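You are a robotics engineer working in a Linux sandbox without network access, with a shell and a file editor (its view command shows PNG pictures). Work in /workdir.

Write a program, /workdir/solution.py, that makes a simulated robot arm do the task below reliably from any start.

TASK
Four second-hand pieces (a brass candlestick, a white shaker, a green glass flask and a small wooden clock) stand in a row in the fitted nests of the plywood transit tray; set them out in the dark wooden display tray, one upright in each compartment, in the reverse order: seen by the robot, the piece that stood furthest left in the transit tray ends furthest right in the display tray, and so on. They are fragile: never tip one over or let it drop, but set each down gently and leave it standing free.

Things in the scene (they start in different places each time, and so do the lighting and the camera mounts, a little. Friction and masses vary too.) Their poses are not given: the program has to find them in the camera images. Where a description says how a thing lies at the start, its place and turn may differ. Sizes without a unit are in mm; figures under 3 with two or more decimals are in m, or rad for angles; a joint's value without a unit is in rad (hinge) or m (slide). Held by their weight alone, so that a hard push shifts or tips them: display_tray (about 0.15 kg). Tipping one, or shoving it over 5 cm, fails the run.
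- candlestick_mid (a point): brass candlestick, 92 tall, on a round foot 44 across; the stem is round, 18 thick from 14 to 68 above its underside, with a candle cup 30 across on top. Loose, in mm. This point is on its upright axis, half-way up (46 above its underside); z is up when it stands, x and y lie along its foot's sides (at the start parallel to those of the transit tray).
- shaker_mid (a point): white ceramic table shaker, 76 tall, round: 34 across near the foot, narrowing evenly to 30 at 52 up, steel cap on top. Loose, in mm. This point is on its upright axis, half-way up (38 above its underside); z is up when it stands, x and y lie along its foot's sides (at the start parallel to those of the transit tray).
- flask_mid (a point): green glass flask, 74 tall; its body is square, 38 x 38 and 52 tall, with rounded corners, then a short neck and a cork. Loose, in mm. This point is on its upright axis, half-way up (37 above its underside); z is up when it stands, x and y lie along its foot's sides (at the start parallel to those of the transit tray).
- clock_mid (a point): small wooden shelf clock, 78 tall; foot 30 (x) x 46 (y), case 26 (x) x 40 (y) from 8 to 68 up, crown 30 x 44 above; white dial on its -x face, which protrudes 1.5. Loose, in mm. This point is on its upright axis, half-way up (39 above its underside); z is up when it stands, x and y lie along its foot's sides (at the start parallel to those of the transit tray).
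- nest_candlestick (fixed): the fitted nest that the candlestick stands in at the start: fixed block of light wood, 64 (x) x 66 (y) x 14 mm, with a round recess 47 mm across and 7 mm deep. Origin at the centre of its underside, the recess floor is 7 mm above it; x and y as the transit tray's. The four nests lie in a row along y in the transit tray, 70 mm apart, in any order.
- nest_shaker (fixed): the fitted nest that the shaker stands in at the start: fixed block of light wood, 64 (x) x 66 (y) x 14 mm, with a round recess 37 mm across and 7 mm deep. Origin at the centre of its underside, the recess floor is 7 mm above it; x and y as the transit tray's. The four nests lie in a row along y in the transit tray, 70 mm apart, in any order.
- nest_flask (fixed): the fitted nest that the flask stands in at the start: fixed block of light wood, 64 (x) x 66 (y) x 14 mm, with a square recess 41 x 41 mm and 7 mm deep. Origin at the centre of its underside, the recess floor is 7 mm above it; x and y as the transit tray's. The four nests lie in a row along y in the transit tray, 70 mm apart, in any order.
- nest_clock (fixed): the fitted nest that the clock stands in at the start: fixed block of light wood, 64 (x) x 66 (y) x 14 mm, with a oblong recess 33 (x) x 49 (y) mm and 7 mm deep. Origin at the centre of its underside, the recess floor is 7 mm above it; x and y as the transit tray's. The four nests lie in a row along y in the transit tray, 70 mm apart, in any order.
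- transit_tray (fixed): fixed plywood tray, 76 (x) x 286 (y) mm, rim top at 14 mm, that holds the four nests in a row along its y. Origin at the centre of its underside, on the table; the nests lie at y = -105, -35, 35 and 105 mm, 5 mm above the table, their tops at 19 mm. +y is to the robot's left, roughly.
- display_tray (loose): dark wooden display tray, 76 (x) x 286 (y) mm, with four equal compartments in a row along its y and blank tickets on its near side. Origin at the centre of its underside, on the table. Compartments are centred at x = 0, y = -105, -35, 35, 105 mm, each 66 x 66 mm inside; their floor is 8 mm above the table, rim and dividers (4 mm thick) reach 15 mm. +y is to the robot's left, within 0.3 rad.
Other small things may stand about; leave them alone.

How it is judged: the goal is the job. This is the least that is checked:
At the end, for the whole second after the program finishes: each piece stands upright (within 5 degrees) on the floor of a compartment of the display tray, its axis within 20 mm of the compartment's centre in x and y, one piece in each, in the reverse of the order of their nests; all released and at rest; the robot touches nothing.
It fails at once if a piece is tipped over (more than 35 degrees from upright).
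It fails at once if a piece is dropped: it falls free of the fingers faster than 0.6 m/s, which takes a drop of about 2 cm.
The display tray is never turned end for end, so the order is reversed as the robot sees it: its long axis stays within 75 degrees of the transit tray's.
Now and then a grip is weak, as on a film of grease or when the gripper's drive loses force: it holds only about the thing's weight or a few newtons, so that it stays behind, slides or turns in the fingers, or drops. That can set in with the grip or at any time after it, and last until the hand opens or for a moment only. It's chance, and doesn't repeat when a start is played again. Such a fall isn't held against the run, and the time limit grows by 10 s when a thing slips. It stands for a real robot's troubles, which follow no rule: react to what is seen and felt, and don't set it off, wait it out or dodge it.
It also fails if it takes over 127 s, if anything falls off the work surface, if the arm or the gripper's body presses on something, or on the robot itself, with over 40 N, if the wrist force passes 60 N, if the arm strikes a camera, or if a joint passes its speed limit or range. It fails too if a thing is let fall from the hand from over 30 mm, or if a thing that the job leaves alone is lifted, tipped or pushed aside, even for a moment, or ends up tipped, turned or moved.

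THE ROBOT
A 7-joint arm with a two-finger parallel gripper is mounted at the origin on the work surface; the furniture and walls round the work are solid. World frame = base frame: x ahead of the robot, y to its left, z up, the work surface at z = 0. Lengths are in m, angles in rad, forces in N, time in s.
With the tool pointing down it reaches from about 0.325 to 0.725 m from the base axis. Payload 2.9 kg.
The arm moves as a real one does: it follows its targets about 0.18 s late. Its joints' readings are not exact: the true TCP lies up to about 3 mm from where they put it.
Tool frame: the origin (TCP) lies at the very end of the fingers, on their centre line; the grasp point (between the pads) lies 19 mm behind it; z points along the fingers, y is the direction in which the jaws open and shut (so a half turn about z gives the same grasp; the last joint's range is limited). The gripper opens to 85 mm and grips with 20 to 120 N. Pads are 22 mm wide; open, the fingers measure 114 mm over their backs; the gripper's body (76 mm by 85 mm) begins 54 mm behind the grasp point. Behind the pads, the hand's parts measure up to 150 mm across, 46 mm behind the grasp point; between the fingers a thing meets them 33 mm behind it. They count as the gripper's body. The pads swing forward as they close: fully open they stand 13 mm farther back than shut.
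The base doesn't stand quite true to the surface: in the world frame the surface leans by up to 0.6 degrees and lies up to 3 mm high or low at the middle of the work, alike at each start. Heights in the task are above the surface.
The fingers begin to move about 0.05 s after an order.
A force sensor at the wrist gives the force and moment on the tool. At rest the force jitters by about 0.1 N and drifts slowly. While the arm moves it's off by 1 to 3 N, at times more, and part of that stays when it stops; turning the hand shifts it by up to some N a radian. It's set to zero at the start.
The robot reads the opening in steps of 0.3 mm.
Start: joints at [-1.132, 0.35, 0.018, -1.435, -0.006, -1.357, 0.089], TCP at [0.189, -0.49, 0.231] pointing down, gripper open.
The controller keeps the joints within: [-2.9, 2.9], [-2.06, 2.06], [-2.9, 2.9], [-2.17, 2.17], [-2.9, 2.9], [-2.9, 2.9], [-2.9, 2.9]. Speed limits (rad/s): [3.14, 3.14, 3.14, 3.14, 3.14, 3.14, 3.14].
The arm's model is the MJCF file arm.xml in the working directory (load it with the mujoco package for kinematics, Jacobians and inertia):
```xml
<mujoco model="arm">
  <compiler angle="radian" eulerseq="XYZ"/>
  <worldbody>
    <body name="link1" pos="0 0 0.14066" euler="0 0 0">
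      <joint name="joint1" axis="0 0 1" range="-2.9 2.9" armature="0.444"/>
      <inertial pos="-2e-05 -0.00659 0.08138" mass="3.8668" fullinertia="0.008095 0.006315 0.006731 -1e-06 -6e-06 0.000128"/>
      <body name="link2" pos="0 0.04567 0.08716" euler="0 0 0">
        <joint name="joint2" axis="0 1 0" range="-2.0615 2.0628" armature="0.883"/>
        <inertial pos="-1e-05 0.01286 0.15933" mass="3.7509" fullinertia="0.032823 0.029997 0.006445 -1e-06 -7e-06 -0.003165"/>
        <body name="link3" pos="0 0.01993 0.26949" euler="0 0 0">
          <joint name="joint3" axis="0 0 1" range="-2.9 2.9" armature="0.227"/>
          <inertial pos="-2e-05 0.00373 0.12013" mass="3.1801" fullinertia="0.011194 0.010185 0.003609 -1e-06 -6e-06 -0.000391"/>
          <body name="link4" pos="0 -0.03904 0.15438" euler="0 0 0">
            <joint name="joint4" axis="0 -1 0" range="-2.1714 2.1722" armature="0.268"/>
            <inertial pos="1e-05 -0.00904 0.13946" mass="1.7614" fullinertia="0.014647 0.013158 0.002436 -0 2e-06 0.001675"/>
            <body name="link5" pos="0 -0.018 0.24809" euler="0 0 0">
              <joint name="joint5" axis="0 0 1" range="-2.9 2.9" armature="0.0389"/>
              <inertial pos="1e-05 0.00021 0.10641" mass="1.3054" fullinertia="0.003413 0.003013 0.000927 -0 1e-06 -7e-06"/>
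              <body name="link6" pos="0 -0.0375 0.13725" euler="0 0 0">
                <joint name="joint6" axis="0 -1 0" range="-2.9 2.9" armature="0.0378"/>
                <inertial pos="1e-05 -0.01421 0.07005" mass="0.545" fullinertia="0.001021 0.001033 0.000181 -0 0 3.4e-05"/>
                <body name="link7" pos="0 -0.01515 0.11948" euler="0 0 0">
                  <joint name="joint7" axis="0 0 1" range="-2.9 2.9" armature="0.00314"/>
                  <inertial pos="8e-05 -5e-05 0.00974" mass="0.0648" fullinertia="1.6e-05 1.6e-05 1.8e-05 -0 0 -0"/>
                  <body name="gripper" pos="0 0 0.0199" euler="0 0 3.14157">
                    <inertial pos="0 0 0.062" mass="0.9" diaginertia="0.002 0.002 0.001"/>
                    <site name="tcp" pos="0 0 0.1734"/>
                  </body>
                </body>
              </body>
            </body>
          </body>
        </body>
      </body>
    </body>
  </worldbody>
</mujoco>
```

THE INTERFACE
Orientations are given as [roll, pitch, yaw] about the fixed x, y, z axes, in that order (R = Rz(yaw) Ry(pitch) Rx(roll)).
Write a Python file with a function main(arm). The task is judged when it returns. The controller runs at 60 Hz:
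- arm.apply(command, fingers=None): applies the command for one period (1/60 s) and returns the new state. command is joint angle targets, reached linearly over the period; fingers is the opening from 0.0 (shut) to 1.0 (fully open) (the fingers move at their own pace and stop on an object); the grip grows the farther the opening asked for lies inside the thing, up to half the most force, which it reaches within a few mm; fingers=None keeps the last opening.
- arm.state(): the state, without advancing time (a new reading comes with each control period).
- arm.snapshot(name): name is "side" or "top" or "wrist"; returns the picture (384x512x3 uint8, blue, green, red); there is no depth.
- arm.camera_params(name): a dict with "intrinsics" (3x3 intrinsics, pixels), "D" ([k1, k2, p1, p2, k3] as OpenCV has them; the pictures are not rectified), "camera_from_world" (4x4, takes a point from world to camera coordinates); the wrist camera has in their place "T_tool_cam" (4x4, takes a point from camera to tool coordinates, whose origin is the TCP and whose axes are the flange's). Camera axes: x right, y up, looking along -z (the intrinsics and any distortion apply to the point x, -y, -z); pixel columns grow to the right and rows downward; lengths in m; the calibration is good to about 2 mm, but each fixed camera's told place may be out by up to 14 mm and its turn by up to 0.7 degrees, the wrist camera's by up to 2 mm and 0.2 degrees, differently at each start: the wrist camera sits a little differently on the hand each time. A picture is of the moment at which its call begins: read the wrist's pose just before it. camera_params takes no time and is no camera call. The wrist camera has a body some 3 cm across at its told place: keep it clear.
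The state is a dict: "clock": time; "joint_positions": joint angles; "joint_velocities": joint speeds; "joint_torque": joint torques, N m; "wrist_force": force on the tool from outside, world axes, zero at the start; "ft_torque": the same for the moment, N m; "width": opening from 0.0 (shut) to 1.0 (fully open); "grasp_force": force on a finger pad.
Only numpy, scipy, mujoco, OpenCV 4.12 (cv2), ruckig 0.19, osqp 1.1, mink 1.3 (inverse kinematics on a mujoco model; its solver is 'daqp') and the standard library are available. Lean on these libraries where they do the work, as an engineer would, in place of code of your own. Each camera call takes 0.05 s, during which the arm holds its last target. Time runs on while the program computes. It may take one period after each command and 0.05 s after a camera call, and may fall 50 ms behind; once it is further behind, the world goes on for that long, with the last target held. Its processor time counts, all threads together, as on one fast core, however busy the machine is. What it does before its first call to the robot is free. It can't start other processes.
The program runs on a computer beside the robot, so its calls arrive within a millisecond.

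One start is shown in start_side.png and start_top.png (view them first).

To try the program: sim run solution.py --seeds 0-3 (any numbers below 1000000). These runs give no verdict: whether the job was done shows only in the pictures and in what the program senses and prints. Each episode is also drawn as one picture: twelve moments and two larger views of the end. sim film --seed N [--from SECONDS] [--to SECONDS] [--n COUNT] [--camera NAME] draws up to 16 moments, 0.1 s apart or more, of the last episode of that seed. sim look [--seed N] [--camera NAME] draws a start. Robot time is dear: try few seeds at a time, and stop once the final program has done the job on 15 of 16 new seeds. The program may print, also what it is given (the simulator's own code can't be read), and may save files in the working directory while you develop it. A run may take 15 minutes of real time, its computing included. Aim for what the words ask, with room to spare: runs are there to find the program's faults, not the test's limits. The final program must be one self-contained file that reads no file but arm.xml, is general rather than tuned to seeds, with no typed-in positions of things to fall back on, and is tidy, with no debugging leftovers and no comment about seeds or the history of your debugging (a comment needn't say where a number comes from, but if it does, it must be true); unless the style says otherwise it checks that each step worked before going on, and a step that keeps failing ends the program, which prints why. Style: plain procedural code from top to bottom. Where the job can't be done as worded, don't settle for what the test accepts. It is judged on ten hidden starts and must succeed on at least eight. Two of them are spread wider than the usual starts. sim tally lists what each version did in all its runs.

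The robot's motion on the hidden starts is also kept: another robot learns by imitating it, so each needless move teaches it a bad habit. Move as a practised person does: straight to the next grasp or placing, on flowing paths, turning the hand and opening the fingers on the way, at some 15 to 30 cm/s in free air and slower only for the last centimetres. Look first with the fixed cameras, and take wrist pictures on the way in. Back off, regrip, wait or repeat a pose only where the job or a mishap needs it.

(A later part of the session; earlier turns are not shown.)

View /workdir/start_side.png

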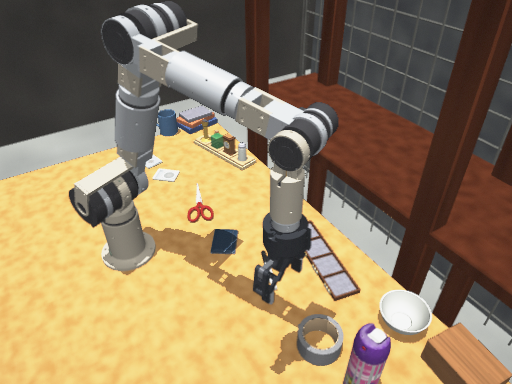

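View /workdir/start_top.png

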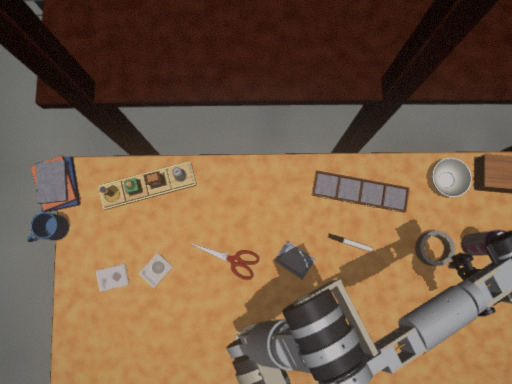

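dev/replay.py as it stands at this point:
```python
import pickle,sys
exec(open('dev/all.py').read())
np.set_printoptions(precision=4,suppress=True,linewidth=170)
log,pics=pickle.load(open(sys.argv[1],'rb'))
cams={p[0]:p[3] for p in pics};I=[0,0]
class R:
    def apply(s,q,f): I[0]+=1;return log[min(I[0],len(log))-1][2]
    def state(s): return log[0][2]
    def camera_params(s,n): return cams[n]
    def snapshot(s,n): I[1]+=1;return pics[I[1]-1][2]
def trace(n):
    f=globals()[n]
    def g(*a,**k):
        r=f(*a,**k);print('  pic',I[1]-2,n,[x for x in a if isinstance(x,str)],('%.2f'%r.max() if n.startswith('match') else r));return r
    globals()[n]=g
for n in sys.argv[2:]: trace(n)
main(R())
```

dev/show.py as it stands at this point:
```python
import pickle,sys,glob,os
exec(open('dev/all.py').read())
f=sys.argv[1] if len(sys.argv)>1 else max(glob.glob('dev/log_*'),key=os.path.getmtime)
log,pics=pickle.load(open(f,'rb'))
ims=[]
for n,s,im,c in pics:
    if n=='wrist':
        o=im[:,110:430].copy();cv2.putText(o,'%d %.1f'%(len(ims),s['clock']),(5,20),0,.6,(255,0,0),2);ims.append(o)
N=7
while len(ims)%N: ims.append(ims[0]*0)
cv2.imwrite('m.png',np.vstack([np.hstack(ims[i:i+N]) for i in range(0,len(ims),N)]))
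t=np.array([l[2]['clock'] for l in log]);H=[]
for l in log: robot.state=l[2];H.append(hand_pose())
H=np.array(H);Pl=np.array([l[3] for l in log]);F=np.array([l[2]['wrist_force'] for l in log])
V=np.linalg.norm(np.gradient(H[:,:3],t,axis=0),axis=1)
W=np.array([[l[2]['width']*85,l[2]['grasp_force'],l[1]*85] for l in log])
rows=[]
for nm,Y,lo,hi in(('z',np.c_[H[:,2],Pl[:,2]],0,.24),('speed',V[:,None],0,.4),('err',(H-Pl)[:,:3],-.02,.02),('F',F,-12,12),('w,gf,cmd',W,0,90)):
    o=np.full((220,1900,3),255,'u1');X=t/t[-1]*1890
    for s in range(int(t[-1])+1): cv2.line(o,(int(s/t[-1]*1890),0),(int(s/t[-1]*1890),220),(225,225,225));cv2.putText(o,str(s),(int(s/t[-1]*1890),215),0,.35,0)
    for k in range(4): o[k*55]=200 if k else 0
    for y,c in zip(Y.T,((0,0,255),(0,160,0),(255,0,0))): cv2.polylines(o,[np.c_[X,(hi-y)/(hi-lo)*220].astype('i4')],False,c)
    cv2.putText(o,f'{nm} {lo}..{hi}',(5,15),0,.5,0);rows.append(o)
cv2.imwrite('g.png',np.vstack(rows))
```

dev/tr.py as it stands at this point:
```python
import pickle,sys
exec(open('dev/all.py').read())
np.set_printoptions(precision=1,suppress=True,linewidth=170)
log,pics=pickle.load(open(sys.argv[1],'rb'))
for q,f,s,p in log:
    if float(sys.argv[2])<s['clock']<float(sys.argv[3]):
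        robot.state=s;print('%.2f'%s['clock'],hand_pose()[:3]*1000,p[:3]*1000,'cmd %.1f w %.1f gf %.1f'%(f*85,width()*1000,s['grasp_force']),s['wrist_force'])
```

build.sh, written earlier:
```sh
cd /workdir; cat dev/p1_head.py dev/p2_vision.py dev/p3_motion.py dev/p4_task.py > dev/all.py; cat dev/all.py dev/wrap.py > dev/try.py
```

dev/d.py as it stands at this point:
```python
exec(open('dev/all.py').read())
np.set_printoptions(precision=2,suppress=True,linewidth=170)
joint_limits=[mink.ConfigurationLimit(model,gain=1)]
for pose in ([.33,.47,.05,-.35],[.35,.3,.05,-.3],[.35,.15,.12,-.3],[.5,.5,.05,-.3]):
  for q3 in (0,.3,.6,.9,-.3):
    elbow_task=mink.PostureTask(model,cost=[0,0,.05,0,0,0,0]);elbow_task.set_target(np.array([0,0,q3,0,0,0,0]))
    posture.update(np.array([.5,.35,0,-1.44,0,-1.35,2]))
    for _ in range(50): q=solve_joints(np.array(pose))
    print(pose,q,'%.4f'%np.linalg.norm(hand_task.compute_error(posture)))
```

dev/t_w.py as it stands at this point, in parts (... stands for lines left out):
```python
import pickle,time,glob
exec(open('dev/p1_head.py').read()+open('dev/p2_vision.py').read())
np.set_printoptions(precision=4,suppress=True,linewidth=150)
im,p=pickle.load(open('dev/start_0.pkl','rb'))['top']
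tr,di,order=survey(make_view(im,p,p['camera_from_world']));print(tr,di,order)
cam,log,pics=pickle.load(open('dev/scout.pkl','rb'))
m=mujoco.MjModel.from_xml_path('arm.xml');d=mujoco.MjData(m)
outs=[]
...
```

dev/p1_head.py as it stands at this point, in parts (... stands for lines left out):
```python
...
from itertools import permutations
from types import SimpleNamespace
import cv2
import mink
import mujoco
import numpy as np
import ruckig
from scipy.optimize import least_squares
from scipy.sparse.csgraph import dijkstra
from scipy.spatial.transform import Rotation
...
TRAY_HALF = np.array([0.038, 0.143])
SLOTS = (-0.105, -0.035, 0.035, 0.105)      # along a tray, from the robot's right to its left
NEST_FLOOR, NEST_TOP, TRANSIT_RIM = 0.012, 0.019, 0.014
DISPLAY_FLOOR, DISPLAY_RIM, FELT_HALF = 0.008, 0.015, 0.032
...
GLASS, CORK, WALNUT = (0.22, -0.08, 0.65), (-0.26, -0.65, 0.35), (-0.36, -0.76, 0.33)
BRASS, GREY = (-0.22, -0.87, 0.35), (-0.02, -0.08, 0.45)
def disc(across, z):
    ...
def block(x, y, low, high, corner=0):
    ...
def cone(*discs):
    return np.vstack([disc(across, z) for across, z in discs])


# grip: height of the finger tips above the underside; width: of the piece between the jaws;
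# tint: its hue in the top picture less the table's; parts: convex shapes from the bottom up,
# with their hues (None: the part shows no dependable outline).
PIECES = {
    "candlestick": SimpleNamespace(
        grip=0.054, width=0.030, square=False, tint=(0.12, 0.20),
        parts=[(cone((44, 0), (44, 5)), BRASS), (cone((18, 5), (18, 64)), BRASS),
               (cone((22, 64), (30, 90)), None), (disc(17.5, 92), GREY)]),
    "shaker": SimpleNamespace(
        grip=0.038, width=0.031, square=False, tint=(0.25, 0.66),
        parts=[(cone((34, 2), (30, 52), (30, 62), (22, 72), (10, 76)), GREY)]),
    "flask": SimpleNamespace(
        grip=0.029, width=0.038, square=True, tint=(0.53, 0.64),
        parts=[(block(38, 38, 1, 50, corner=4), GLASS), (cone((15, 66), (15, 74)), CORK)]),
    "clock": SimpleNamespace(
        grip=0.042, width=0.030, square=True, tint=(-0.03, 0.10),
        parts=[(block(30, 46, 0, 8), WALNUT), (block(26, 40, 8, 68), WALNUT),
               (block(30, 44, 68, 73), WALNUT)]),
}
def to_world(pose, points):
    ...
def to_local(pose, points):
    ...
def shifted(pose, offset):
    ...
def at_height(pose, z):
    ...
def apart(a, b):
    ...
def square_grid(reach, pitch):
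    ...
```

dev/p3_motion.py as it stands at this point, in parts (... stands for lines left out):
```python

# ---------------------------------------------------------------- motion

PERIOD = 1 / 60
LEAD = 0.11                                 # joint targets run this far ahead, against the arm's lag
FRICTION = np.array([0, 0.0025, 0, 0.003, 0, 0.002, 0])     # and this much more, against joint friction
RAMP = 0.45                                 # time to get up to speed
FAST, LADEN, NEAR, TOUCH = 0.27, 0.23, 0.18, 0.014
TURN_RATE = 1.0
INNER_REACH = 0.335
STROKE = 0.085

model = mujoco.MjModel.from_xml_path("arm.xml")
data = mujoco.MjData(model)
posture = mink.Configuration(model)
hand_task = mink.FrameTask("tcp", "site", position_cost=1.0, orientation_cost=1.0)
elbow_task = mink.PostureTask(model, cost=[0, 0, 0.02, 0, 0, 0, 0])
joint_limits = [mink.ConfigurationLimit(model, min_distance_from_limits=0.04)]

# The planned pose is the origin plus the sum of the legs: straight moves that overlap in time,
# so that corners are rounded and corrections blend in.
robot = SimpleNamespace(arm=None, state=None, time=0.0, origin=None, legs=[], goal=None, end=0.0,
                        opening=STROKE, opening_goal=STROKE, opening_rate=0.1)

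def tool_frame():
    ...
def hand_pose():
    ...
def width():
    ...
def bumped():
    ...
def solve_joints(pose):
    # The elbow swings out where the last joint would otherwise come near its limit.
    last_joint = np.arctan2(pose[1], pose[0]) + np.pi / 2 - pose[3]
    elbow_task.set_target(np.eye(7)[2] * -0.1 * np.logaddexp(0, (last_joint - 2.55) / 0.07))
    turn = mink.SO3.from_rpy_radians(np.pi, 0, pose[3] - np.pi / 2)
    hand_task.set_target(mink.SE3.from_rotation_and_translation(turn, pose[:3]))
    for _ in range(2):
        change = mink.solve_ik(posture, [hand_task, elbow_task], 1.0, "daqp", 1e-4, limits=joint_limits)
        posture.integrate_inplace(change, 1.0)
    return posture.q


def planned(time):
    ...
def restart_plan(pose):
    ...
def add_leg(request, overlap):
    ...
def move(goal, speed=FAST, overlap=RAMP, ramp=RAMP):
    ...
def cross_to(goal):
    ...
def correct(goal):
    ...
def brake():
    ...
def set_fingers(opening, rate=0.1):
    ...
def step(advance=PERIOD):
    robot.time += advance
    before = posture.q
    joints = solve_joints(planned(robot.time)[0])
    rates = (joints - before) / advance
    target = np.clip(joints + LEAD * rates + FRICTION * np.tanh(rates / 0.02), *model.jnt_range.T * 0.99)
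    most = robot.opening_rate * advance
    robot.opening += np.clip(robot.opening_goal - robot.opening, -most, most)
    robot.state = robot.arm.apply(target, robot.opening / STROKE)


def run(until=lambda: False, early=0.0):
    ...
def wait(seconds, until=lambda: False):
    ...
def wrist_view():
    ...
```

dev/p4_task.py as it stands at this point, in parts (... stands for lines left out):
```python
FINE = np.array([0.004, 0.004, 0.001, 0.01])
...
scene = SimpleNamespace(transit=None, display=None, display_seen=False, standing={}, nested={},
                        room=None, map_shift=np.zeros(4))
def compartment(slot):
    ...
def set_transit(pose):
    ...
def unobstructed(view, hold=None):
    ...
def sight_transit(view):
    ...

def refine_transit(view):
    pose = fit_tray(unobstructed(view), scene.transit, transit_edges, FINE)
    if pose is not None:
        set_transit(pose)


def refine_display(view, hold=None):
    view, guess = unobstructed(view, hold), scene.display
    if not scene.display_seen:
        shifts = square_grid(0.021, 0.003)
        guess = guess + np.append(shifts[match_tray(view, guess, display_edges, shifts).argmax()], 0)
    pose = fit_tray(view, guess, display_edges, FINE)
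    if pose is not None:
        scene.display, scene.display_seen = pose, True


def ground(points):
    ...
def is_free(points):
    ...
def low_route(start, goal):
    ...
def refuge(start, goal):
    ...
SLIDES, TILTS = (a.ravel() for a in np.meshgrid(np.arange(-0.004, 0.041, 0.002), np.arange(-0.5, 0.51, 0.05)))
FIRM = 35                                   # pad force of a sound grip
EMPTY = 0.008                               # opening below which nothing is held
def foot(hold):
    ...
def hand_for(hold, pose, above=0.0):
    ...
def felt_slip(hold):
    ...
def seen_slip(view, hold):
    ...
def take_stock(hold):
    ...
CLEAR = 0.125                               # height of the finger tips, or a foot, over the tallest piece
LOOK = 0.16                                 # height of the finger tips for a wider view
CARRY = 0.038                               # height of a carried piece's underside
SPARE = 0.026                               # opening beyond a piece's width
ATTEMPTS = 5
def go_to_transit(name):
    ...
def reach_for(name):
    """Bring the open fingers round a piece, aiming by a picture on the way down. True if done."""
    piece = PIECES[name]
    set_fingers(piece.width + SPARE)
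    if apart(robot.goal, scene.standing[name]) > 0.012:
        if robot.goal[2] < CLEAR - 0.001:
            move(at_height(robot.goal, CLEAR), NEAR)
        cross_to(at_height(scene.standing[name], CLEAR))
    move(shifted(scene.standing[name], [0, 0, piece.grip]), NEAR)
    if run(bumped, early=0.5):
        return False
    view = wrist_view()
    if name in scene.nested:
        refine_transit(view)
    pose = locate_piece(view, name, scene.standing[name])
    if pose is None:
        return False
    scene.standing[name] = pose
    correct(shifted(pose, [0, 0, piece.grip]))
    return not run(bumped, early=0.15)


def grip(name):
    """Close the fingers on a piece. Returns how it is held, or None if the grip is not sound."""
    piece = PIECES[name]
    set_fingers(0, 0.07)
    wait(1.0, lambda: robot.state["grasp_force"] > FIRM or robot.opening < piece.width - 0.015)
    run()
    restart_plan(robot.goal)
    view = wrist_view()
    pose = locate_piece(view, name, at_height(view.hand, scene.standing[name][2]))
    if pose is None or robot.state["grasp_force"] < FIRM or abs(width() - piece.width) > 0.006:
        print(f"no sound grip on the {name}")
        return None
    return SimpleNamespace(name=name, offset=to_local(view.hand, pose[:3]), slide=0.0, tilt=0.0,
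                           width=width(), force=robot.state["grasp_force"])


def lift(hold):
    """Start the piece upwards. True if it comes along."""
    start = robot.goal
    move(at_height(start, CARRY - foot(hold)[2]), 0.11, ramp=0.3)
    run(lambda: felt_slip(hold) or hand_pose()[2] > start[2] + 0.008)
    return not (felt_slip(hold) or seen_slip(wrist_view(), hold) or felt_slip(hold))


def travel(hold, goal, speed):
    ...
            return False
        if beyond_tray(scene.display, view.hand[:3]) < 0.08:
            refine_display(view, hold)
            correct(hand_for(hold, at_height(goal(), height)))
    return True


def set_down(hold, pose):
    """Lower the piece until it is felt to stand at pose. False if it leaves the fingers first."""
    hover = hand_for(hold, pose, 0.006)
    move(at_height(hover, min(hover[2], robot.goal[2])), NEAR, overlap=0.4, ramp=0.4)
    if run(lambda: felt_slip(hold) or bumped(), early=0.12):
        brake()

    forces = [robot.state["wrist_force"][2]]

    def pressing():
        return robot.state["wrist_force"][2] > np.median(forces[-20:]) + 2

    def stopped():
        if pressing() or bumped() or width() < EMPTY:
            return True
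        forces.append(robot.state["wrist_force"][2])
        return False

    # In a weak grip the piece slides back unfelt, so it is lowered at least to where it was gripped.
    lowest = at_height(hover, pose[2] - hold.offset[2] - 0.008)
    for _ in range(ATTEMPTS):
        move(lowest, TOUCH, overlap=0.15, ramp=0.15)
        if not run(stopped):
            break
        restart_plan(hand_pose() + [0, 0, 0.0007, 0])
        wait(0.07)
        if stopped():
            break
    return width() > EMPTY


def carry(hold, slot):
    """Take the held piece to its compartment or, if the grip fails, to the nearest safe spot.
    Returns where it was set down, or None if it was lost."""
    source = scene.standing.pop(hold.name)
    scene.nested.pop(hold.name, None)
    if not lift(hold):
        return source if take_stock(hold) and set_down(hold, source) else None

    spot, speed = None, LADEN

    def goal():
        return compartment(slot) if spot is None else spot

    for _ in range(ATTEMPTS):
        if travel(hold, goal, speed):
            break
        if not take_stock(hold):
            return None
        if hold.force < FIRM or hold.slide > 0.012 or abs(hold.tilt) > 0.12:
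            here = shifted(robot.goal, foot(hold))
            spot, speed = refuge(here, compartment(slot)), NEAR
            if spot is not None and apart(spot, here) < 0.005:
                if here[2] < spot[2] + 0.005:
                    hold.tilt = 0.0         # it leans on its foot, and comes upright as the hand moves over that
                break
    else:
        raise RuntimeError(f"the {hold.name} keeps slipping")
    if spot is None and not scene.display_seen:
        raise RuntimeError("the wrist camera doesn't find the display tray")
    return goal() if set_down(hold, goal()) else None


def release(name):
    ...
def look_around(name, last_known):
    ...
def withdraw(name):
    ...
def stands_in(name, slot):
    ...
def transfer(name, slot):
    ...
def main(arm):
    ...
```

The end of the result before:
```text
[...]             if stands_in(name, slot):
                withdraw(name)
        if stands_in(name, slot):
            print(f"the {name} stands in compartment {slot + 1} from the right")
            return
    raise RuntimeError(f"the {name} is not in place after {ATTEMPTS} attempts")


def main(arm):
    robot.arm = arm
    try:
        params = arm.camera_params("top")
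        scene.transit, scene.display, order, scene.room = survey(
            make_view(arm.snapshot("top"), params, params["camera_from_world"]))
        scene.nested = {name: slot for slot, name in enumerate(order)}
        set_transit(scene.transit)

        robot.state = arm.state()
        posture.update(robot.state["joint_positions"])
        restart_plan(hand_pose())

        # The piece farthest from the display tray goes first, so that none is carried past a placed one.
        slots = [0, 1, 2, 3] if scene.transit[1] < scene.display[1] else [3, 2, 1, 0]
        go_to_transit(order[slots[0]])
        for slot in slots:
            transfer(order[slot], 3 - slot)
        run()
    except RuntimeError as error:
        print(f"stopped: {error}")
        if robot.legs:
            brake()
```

```bash
cd /workdir; python - <<'E'
import pickle,numpy as np
np.set_printoptions(precision=2,suppress=True,linewidth=170)
for f in ('218944423','218964939'):
    log,pics=pickle.load(open(f'dev/log_{f}.pkl','rb'));V=np.array([l[2]['joint_velocities'] for l in log]);i=np.abs(V).max(1).argmax();print(f,log[i][2]['clock'],V[i],log[i][2]['joint_positions'],log[i][3])
last=None
for q,f,s,p in log:
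    k=(round(s['width']*85,1),round(s['grasp_force']/3))
    if 4<s['clock']<14 and k!=last and s['width']<.36: print('%.2f'%s['clock'],'%.1f %.1f'%(s['width']*85,s['grasp_force']),s['wrist_force'].round(1),p*1000)
    last=k
E
python dev/replay.py dev/log_218967646.pkl fit_tray locate_piece; python dev/show.py dev/log_218964939.pkl
```

View /workdir/g.png

```text
218944423 12.9333 [ 1.57 -0.01 -1.11 -0.02  0.28 -0.01  0.38] [-0.04  0.19 -0.08 -2.13  0.02 -0.81  1.23] [ 0.35 -0.07  0.07  0.2 ]
218964939 18.2083 [-1.54 -0.02  0.98 -0.   -0.21  0.   -0.45] [-0.03  0.16 -0.07 -2.13  0.01 -0.86  1.7 ] [ 0.35 -0.09  0.08 -0.24]
4.44 29.8 0.1 [-0.1  0.8  0.9] [ 490.7   204.92   63.92 -245.51]
4.46 28.4 3.4 [-1.6 -0.3  2.8] [ 490.7   204.92   63.92 -245.51]
4.47 27.6 19.9 [-2.2  0.4  4.7] [ 490.7   204.92   63.92 -245.51]
4.49 26.8 45.3 [0.5 0.1 1.9] [ 490.7   204.92   63.92 -245.51]
4.51 26.5 57.8 [-0.8 -0.7  6.1] [ 490.7   204.92   63.92 -245.51]
4.64 26.2 46.0 [ 0.5  0.9 -4.9] [ 490.7   204.92   64.16 -245.51]
4.66 25.6 35.1 [ 0.1  0.2 -4.2] [ 490.7   204.92   64.39 -245.51]
4.67 25.1 58.6 [-0.3  1.  -1. ] [ 490.7   204.92   64.74 -245.51]
4.69 24.8 58.7 [-0.2  0.7 -2.7] [ 490.7   204.92   65.12 -245.51]
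5.89 24.8 58.3 [-0.1  0.   2. ] [ 490.28  201.84   54.85 -245.51]
5.91 24.8 58.6 [0.2 0.9 1.4] [ 489.96  201.59   55.14 -245.85]
5.92 24.8 58.5 [-0.4 -0.   2.8] [ 489.96  201.59   55.14 -245.85]
6.06 25.6 25.7 [ 0.3  0.5 -1.1] [ 489.96  201.59   55.14 -245.85]
6.08 26.8 1.6 [-0.1  0.5 -0.6] [ 489.96  201.59   55.14 -245.85]
6.09 28.4 0.0 [-0.3  0.2  0. ] [ 489.96  201.59   55.14 -245.85]
6.11 29.8 0.0 [-0.2  0.1  0.2] [ 489.96  201.59   55.14 -245.85]
6.97 29.8 0.1 [ 0.5 -0.6  0.8] [ 490.64  204.58   63.92 -245.51]
6.99 28.7 6.4 [ 0.4 -0.2  2.2] [ 490.64  204.58   63.92 -245.51]
7.01 27.6 25.6 [ 0.8 -0.7  3. ] [ 490.64  204.58   63.92 -245.51]
7.03 27.0 51.7 [ 0.  -0.3  4. ] [ 490.64  204.58   63.92 -245.51]
7.04 26.8 58.2 [-0.1  0.1  3. ] [ 490.64  204.58   63.92 -245.51]
7.24 26.8 58.7 [ 0.   0.1 -1.3] [ 490.64  204.58   65.86 -245.51]
7.49 26.5 45.4 [ 0.6  0.8 -4.8] [ 490.63  204.58   87.16 -245.51]
7.51 25.6 59.3 [ 0.4 -0.8 -1. ] [ 490.61  204.58   88.35 -245.51]
12.28 26.5 23.6 [ 0.5 -0.2 -1. ] [ 360.7  -408.99   55.79 -236.32]
12.29 27.6 2.2 [ 0.3 -0.1  0.4] [ 360.7  -408.99   55.79 -236.32]
12.31 29.3 0.1 [ 0.4 -0.  -0.3] [ 360.7  -408.99   55.79 -236.32]
  pic -1 fit_tray [] [ 0.4976  0.2162  0.     -0.1759]
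  pic -1 fit_tray [] [ 0.446  -0.1175  0.     -0.1494]
  pic 0 fit_tray [] [ 0.4438 -0.1255  0.0041 -0.1388]
  pic 1 fit_tray [] [ 0.4435 -0.1288 -0.0027 -0.1406]
  pic 1 locate_piece ['candlestick'] [ 0.429  -0.2325  0.0093 -0.1406]
  pic 2 locate_piece ['candlestick'] [ 0.429  -0.2302  0.0093 -0.1429]
  pic 8 fit_tray [] [ 0.5002  0.2117 -0.0036 -0.1677]
  pic 9 fit_tray [] [ 0.5007  0.209  -0.0028 -0.1629]
  pic 10 fit_tray [] [ 0.5019  0.2061 -0.0008 -0.1643]
  pic 11 fit_tray [] [ 0.5023  0.2027  0.0021 -0.1626]
  pic 11 locate_piece ['candlestick'] [ 0.5186  0.3077  0.0072 -0.1643]
the candlestick stands in compartment 4 from the right
  pic 12 fit_tray [] [ 0.4445 -0.1289 -0.003  -0.1388]
  pic 12 locate_piece ['flask'] [ 0.4402 -0.1627  0.009  -0.1388]
  pic 13 locate_piece ['flask'] [ 0.4402 -0.1609  0.009  -0.1415]
  pic 18 fit_tray [] None
  pic 19 fit_tray [] [ 0.4999  0.2107 -0.0024 -0.1662]
  pic 20 fit_tray [] [ 0.5005  0.208  -0.0016 -0.1628]
  pic 21 fit_tray [] [ 0.5004  0.2037  0.0005 -0.1628]
  pic 21 locate_piece ['flask'] [ 0.5062  0.2424  0.0064 -0.1628]
the flask stands in compartment 3 from the right
  pic 22 fit_tray [] [ 0.4459 -0.1295 -0.0029 -0.139 ]
  pic 22 locate_piece ['clock'] [ 0.4511 -0.0947  0.0091 -0.139 ]
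  pic 23 locate_piece ['clock'] [ 0.4509 -0.0932  0.0091 -0.1393]
  pic 27 fit_tray [] None
  pic 28 fit_tray [] [ 0.5001  0.2092 -0.0013 -0.1648]
  pic 29 fit_tray [] [ 0.4997  0.2034  0.0023 -0.1654]
  pic 29 locate_piece ['clock'] [ 0.494   0.1759  0.0067 -0.1648]
the clock stands in compartment 2 from the right
  pic 30 fit_tray [] [ 0.447  -0.1303 -0.0027 -0.1398]
  pic 30 locate_piece ['shaker'] [ 0.4622 -0.0258  0.0093 -0.1398]
  pic 31 locate_piece ['shaker'] [ 0.4625 -0.0238  0.0093 -0.1411]
  pic 33 fit_tray [] None
  pic 34 fit_tray [] [ 0.4978  0.2056 -0.0004 -0.1629]
  pic 34 locate_piece ['shaker'] [ 0.4814  0.0978  0.0103 -0.1654]
the shaker stands in compartment 1 from the right
```

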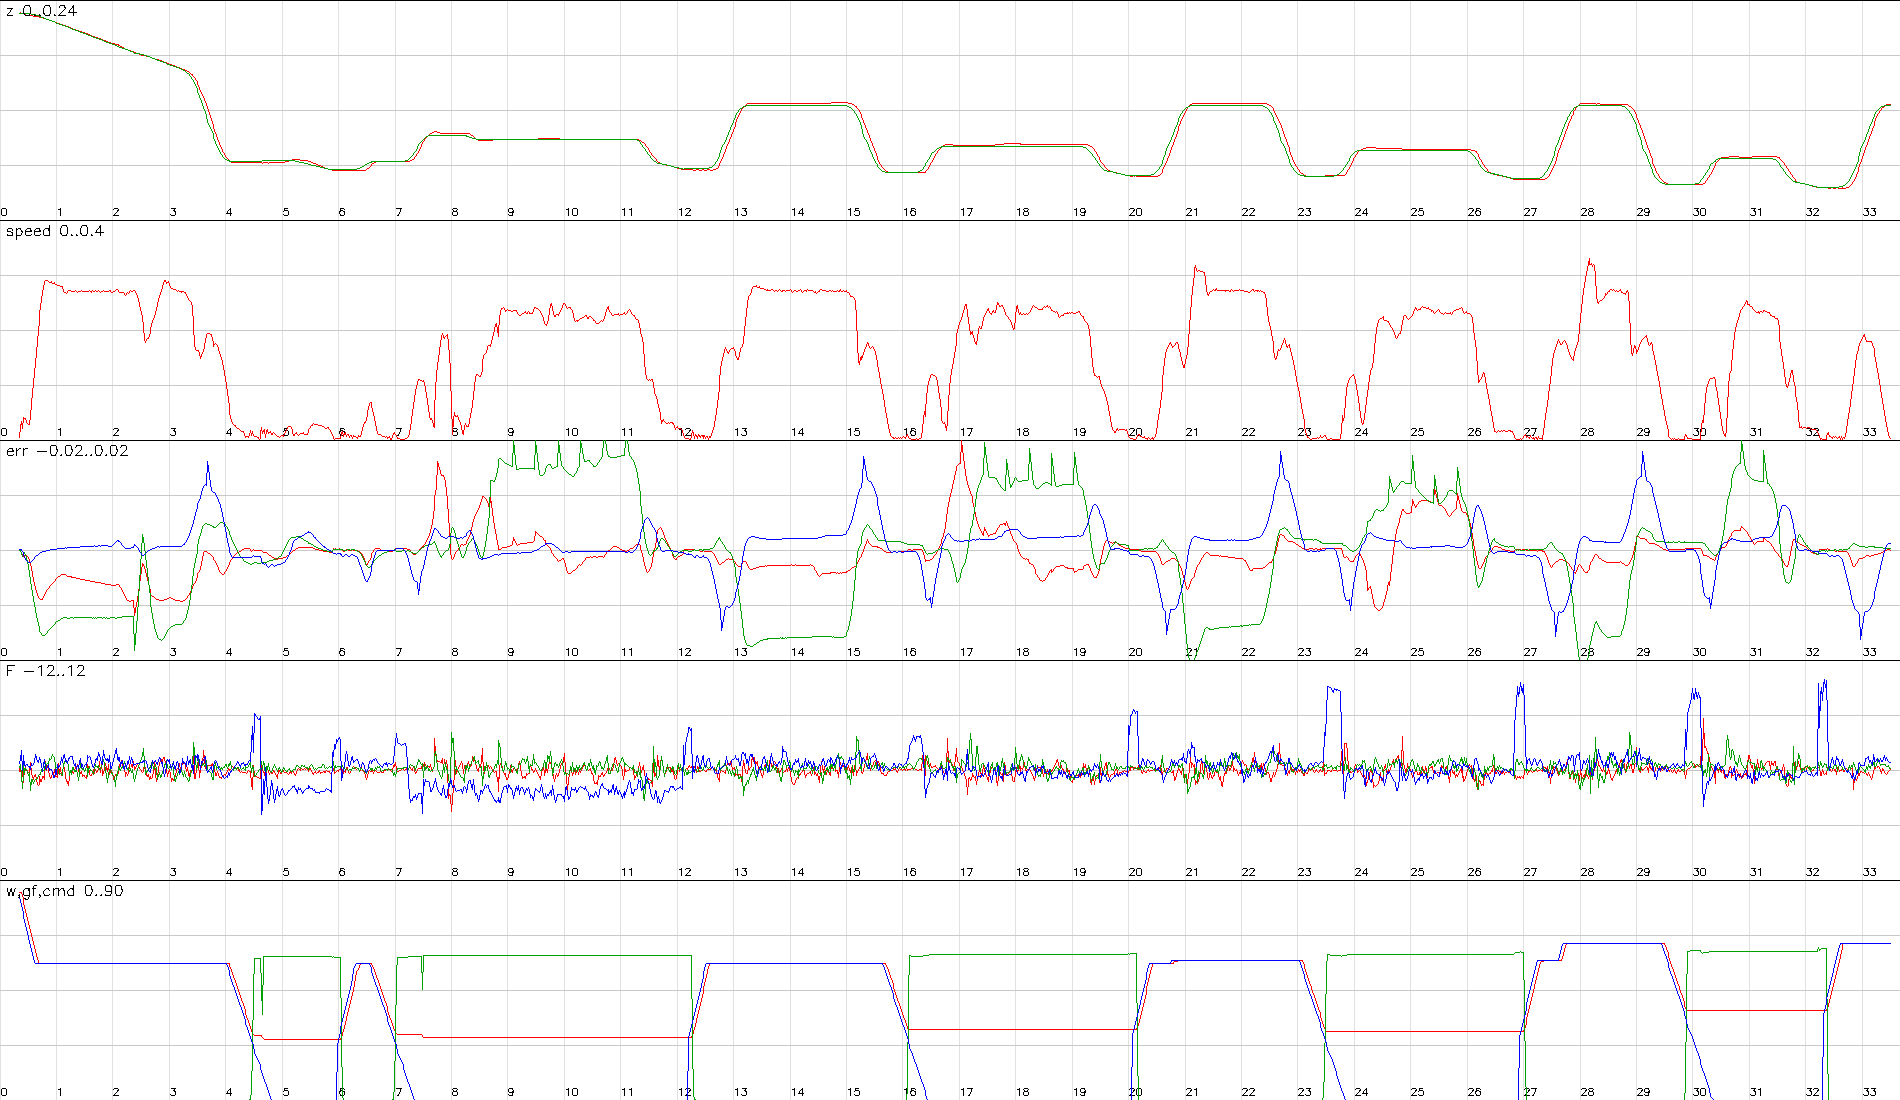

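```bash
cd /workdir; cat > dev/d.py <<'E'
exec(open('dev/all.py').read())
np.set_printoptions(precision=2,suppress=True,linewidth=170)
model.jnt_range[:]=[-4,4];joint_limits=[mink.ConfigurationLimit(model)]
def ik(pose,q3):
    elbow_task.set_target(np.eye(7)[2]*q3);posture.update(np.array([0,.35,0,-1.44,0,-1.35,1.5]))
    hand_task.set_target(mink.SE3.from_rotation_and_translation(mink.SO3.from_rpy_radians(np.pi,0,pose[3]-np.pi/2),np.array(pose[:3])))
    for _ in range(200): posture.integrate_inplace(.3*mink.solve_ik(posture,[hand_task,elbow_task],1.,'daqp',1e-4),1.)
    return posture.q
for pose in ([.33,0,.035,0],[.35,0,.035,0],[.37,0,.035,0],[.33,0,.08,0],[.33,0,.125,0],[.32,0,.19,0],[.33,.47,.05,-.35],[.55,.5,.125,-.3],[.19,-.49,.22,.37]):
    print(pose,*[ik(pose,q3)[[0,1,3,4,6]] for q3 in (0,-.4,-.7,-1.)])
E
python dev/d.py
```

```text
[0.33, 0, 0.035, 0] [ 0.13  0.19 -2.26  0.    1.7 ] [ 0.49  0.29 -2.18  0.17  1.55] [ 0.73  0.41 -2.11  0.39  1.35] [ 0.91  0.62 -2.05  0.71  1.07]
[0.35, 0, 0.035, 0] [ 0.13  0.23 -2.2   0.    1.7 ] [ 0.48  0.33 -2.12  0.19  1.52] [ 0.71  0.46 -2.06  0.42  1.32] [ 0.88  0.67 -2.    0.74  1.05]
[0.37, 0, 0.035, 0] [ 0.12  0.27 -2.15  0.    1.69] [ 0.46  0.37 -2.06  0.21  1.5 ] [ 0.68  0.5  -2.    0.45  1.3 ] [ 0.85  0.71 -1.94  0.76  1.03]
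[0.33, 0, 0.08, 0] [ 0.13  0.09 -2.21  0.    1.7 ] [ 0.51  0.18 -2.14  0.09  1.62] [ 0.77  0.28 -2.08  0.24  1.5 ] [ 0.97  0.46 -2.03  0.49  1.27]
[0.33, 0, 0.125, 0] [ 0.13  0.02 -2.14  0.    1.7 ] [ 0.53  0.09 -2.08  0.04  1.68] [ 0.81  0.17 -2.04  0.13  1.61] [ 1.03  0.31 -1.99  0.31  1.45]
[0.32, 0, 0.19, 0] [ 0.14 -0.09 -2.06  0.    1.71] [ 0.57 -0.04 -2.   -0.02  1.74] [ 0.88  0.   -1.96  0.    1.75] [ 1.18  0.08 -1.93  0.07  1.72]
[0.33, 0.47, 0.05, -0.35] [ 1.04  0.63 -1.52 -0.    2.96] [ 1.28  0.74 -1.42  0.31  2.74] [ 1.42  0.87 -1.35  0.58  2.57] [ 1.52  1.04 -1.3   0.87  2.42]
[0.55, 0.5, 0.125, -0.3] [ 0.8   1.   -0.62 -0.    2.67] [ 0.89  1.1  -0.52  0.35  2.57] [ 0.93  1.17 -0.46  0.64  2.5 ] [ 0.94  1.25 -0.43  0.93  2.45]
[0.19, -0.49, 0.22, 0.37] [-1.12  0.36 -1.45  0.    0.08] [-0.85  0.46 -1.37  0.18 -0.05] [-0.69  0.57 -1.31  0.36 -0.17] [-0.58  0.72 -1.27  0.6  -0.32]
```

```bash
cd /workdir; python - <<'E'
exec(open('dev/sub.py').read())
sub('dev/p1_head.py',("grip=0.054","grip=0.064"),("grip=0.042","grip=0.045"))
sub('dev/p3_motion.py',('''    # The elbow swings out where the last joint would otherwise come near its limit.
    last_joint = np.arctan2(pose[1], pose[0]) + np.pi / 2 - pose[3]
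    elbow_task.set_target(np.eye(7)[2] * -0.1 * np.logaddexp(0, (last_joint - 2.55) / 0.07))
''','''    swung = np.sin(np.pi / 2 * min(robot.time / 1.3, 1)) ** 2
    elbow_task.set_target([0, 0, ELBOW * swung, 0, 0, 0, 0])
'''),
("INNER_REACH = 0.335\n","ELBOW = -0.55                               # joint 3, eased in at the start: keeps joints 4 and 7 off their limits\nINNER_REACH = 0.335\n"),
("min_distance_from_limits=0.04","min_distance_from_limits=0.02"),
("*model.jnt_range.T * 0.99)","*model.jnt_range.T * 0.995)"),
("FAST, LADEN, NEAR, TOUCH = 0.27, 0.23, 0.18, 0.014","FAST, LADEN, NEAR, LIFT, TOUCH = 0.27, 0.23, 0.18, 0.08, 0.015      # speeds"))
s=open('dev/p4_task.py').read()
i=s.index("def set_down(");j=s.index("    forces = [robot")
s=s[:i]+'''def set_down(hold, goal):
    """Lower the piece until it is felt to stand at goal(). False if it leaves the fingers first."""
    hover = hand_for(hold, goal(), 0.008)
    move(at_height(hover, min(hover[2], robot.goal[2])), NEAR, overlap=0.4, ramp=0.4)
    if run(lambda: felt_slip(hold) or bumped(), early=0.17):
        brake()
    elif beyond_tray(scene.display, goal()[:3]) < 0:
        refine_display(wrist_view(), hold)
        correct(at_height(hand_for(hold, goal()), robot.goal[2]))

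'''+s[j:]
open('dev/p4_task.py','w').write(s)
sub('dev/p4_task.py',("lowest = at_height(hover, pose[2] - hold.offset[2] - 0.008)","lowest = at_height(robot.goal, goal()[2] - hold.offset[2] - 0.01)"),
("TOUCH, overlap=0.15, ramp=0.15","TOUCH, overlap=np.inf, ramp=0.15"),
("set_down(hold, source)","set_down(hold, lambda: source)"),("set_down(hold, goal())","set_down(hold, goal)"),
("0.11, ramp=0.3)","LIFT, ramp=0.25)"),
('''    view = wrist_view()
    refine_display(view)
    pose = locate_piece(view, name, scene.standing[name])
''','''    pose = locate_piece(wrist_view(), name, scene.standing[name])
'''),
('''def refine_display(view, hold=None):
    view, guess = unobstructed(view, hold), scene.display''','''def refine_display(view, hold=None):
    view, guess = unobstructed(view, hold), scene.display'''),
)
E
sh dev/build.sh; sim run dev/try.py --seeds 336,353,364,124; python dev/show.py
```

View /workdir/g.png

```text
seed 336: ran (35.19 s, 0.29 s of it while the program computed)
  peaks (forces smoothed over 0.04 s; joint_speed as a share of its limit): {'wrist_N': 10.46, 'joint_speed': 0.38}
  printed:
    the candlestick stands in compartment 1 from the right
    the clock stands in compartment 2 from the right
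    the shaker stands in compartment 3 from the right
    the flask slipped: 6 mm down, -0 degrees, opening 38 mm, pad force 9 N
    the flask stands in compartment 4 from the right
    offsets mm {'ca': [-4.0, -102.0], 'cl': [-2.0, -34.0], 'sh': [-2.0, 35.0], 'fl': [-0.0, 104.0]}
    /workdir/dev/log_219169832.pkl
seed 353: ran (28.23 s, 0.32 s of it while the program computed)
  peaks (forces smoothed over 0.04 s; joint_speed as a share of its limit): {'wrist_N': 7.56, 'joint_speed': 0.33}
  printed:
    the shaker stands in compartment 4 from the right
    the flask stands in compartment 3 from the right
    the candlestick stands in compartment 2 from the right
    the clock stands in compartment 1 from the right
    offsets mm {'sh': [3.0, 101.0], 'fl': [2.0, 32.0], 'ca': [1.0, -38.0], 'cl': [-1.0, -104.0]}
    /workdir/dev/log_219158962.pkl
seed 364: ran (28.87 s, 0.23 s of it while the program computed)
  peaks (forces smoothed over 0.04 s; joint_speed as a share of its limit): {'wrist_N': 10.88, 'joint_speed': 0.34}
  printed:
    the candlestick stands in compartment 4 from the right
    the flask stands in compartment 3 from the right
    the clock stands in compartment 2 from the right
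    the shaker stands in compartment 1 from the right
    offsets mm {'ca': [6.0, 99.0], 'fl': [5.0, 31.0], 'cl': [3.0, -38.0], 'sh': [-0.0, -107.0]}
    /workdir/dev/log_219183903.pkl
seed 124: ran (35.81 s, 0.23 s of it while the program computed)
  peaks (forces smoothed over 0.04 s; joint_speed as a share of its limit): {'wrist_N': 11.38, 'joint_speed': 0.38}
  printed:
    the flask stands in compartment 1 from the right
    the shaker stands in compartment 2 from the right
    the candlestick stands in compartment 3 from the right
    the clock stands in compartment 4 from the right
    offsets mm {'fl': [-4.0, -103.0], 'sh': [-3.0, -35.0], 'ca': [-1.0, 37.0], 'cl': [-0.0, 105.0]}
    /workdir/dev/log_219169936.pkl
seed 124 drawn, picture: /workdir/pics/film_33_124.png
seed 336 drawn, picture: /workdir/pics/film_33_336.png
seed 353 drawn, picture: /workdir/pics/film_33_353.png
seed 364 drawn, picture: /workdir/pics/film_33_364.png
4 run
```

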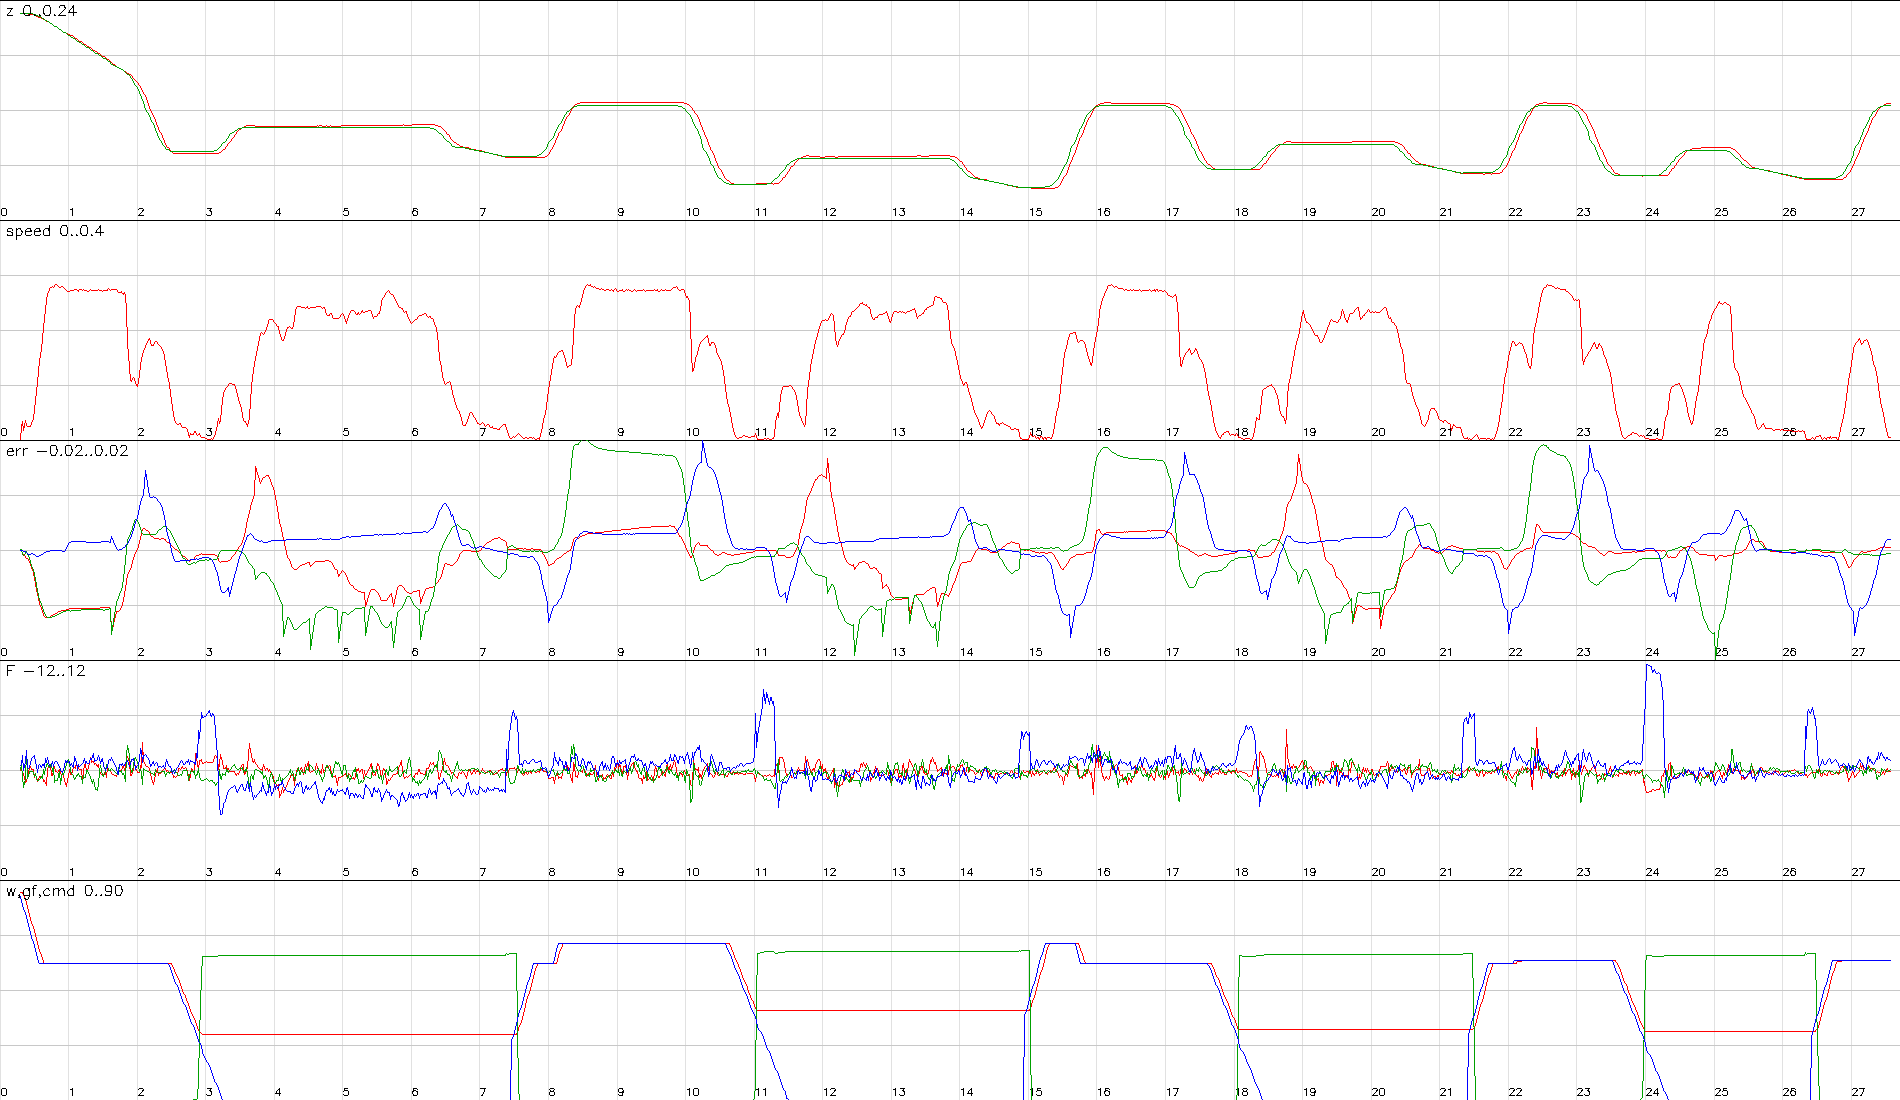

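```bash
cd /workdir; python dev/tr.py dev/log_219183903.pkl 6.2 7.6 | awk 'NR%3==0'; python dev/replay.py dev/log_219183903.pkl fit_tray locate_piece | head -24; python - <<'E'
import pickle,cv2,numpy as np
rows=[]
for f in ('219183903','219169936','219169832'):
    log,pics=pickle.load(open(f'dev/log_{f}.pkl','rb'));T=np.array([l[2]['clock'] for l in log]);G=np.array([l[2]['grasp_force'] for l in log])
    r=[]
    for k in range(2,len(pics)):
        if pics[k][1]['grasp_force']<1 and pics[k-1][1]['grasp_force']>30: r.append(pics[k][2][:,150:400])
    rows.append(np.hstack(r[:3]+r[-1:]))
cv2.imwrite('m.png',np.vstack(rows))
E
```

View /workdir/m.png

```text
6.25 [496.2 268.7 103.9] [503.2 279.7 100.5] cmd 0.0 w 26.8 gf 59.2 [ 0.2 -0.6 -2.4]
6.30 [501.1 278.8 103.9] [507.9 288.  100. ] cmd 0.0 w 26.8 gf 59.2 [ 0.6 -0.3 -2.7]
6.35 [505.6 288.6 103.5] [512.  294.5  98.5] cmd 0.0 w 26.8 gf 59.2 [ 0.3  0.4 -2.2]
6.40 [509.5 297.6 102.4] [515.2 299.2  95.7] cmd 0.0 w 26.8 gf 59.2 [-0.8  1.8 -1.4]
6.45 [513. 303. 100.] [517.  302.5  92. ] cmd 0.0 w 26.8 gf 59.2 [ 0.1  1.1 -1.5]
6.50 [515.5 306.1  96.5] [518.  304.4  88. ] cmd 0.0 w 26.8 gf 59.2 [ 0.6 -0.3 -1.4]
6.55 [515.7 308.1  91.7] [518.4 305.1  84.3] cmd 0.0 w 26.8 gf 59.2 [ 0.2 -0.5 -1.9]
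6.60 [515.7 309.5  86.9] [518.5 305.3  80.4] cmd 0.0 w 26.8 gf 59.2 [-0.2 -0.7 -2.6]
6.70 [517.4 309.5  81.3] [518.5 305.3  79.2] cmd 0.0 w 26.8 gf 59.2 [-0.3  0.1 -2.2]
6.75 [518.2 308.6  79.7] [518.5 304.8  78.9] cmd 0.0 w 26.8 gf 59.2 [-0.1 -0.1 -2.7]
6.80 [518.5 307.3  79.2] [518.6 303.7  78.2] cmd 0.0 w 26.8 gf 59.2 [-0.9 -0.1 -1.7]
6.85 [518.7 305.7  78.2] [518.7 302.6  77.4] cmd 0.0 w 26.8 gf 59.2 [ 0.1 -0.  -2. ]
6.90 [518.5 303.6  77. ] [518.8 302.1  76.6] cmd 0.0 w 26.8 gf 59.2 [-0.2  0.1 -2.1]
6.95 [518.5 301.8  76.2] [518.8 302.1  75.8] cmd 0.0 w 26.8 gf 59.2 [-0.1  0.  -2.7]
7.00 [518.7 300.4  75.6] [518.8 302.1  75. ] cmd 0.0 w 26.8 gf 59.2 [-0.5 -0.2 -1.8]
7.05 [519.4 299.5  74.7] [518.8 302.1  74.2] cmd 0.0 w 26.8 gf 59.2 [-0.  -0.3 -2.3]
7.10 [520.  298.7  73.7] [518.8 302.1  73.4] cmd 0.0 w 26.8 gf 59.2 [-0.3 -0.2 -2.3]
7.15 [520.4 298.   72.7] [518.8 302.1  72.6] cmd 0.0 w 26.8 gf 59.2 [-0.  -0.5 -2.2]
7.20 [520.7 297.5  71.7] [518.8 302.1  71.8] cmd 0.0 w 26.8 gf 59.2 [-0.5 -0.4 -2.3]
7.25 [520.9 297.1  70.8] [518.8 302.1  71. ] cmd 0.0 w 26.8 gf 59.2 [-0.3 -0.3 -2. ]
7.30 [520.9 297.1  69.9] [518.8 302.1  70.2] cmd 0.0 w 26.8 gf 59.2 [ 0.1 -0.5 -2.3]
7.35 [520.4 297.8  69. ] [518.8 302.1  69.4] cmd 0.0 w 26.8 gf 59.2 [-0.  -0.2 -2.1]
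7.40 [520.3 298.8  68.4] [520.1 298.5  69.1] cmd 0.0 w 26.8 gf 59.5 [0.1 0.1 0.2]
7.45 [520.2 299.2  68.4] [520.1 298.5  69.1] cmd 0.0 w 26.8 gf 59.7 [ 0.2 -1.5  4.4]
7.50 [520.2 299.   68.4] [520.1 298.5  69.1] cmd 27.8 w 26.8 gf 59.8 [ 0.3 -1.3  6. ]
7.55 [520.4 298.7  68.3] [520.1 298.5  69.1] cmd 32.8 w 27.6 gf 29.1 [-0.3  0.5  5.4]
  pic -1 fit_tray [] [ 0.4976  0.2162  0.     -0.1759]
  pic -1 fit_tray [] [ 0.446  -0.1175  0.     -0.1494]
  pic 0 fit_tray [] [ 0.4437 -0.1253  0.0037 -0.1398]
  pic 1 fit_tray [] [ 0.4433 -0.1288 -0.0017 -0.1407]
  pic 1 locate_piece ['candlestick'] [ 0.4288 -0.2324  0.0103 -0.1407]
  pic 2 locate_piece ['candlestick'] [ 0.4284 -0.2301  0.0103 -0.1449]
  pic 8 fit_tray [] [ 0.4997  0.211  -0.0025 -0.1672]
  pic 9 fit_tray [] [ 0.5007  0.209  -0.0017 -0.1632]
  pic 10 fit_tray [] [ 0.5017  0.2059  0.0006 -0.164 ]
  pic 11 fit_tray [] [ 0.5019  0.2027  0.0019 -0.1653]
  pic 12 locate_piece ['candlestick'] [ 0.5202  0.3007  0.0099 -0.1653]
the candlestick stands in compartment 4 from the right
  pic 13 fit_tray [] [ 0.4445 -0.1289 -0.0022 -0.1398]
  pic 13 locate_piece ['flask'] [ 0.4401 -0.1628  0.0098 -0.1398]
  pic 14 locate_piece ['flask'] [ 0.44   -0.1611  0.0098 -0.1399]
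  pic 19 fit_tray [] None
  pic 20 fit_tray [] [ 0.5004  0.2099 -0.002  -0.1696]
  pic 21 fit_tray [] [ 0.5009  0.2077 -0.0007 -0.1666]
  pic 22 fit_tray [] [ 0.5008  0.2031  0.0007 -0.1666]
  pic 23 locate_piece ['flask'] [ 0.508   0.2344  0.0087 -0.1666]
the flask stands in compartment 3 from the right
  pic 24 fit_tray [] [ 0.4456 -0.1301 -0.0021 -0.1403]
  pic 24 locate_piece ['clock'] [ 0.4506 -0.0956  0.0099 -0.1403]
  pic 25 locate_piece ['clock'] [ 0.4508 -0.0929  0.0099 -0.1406]
```

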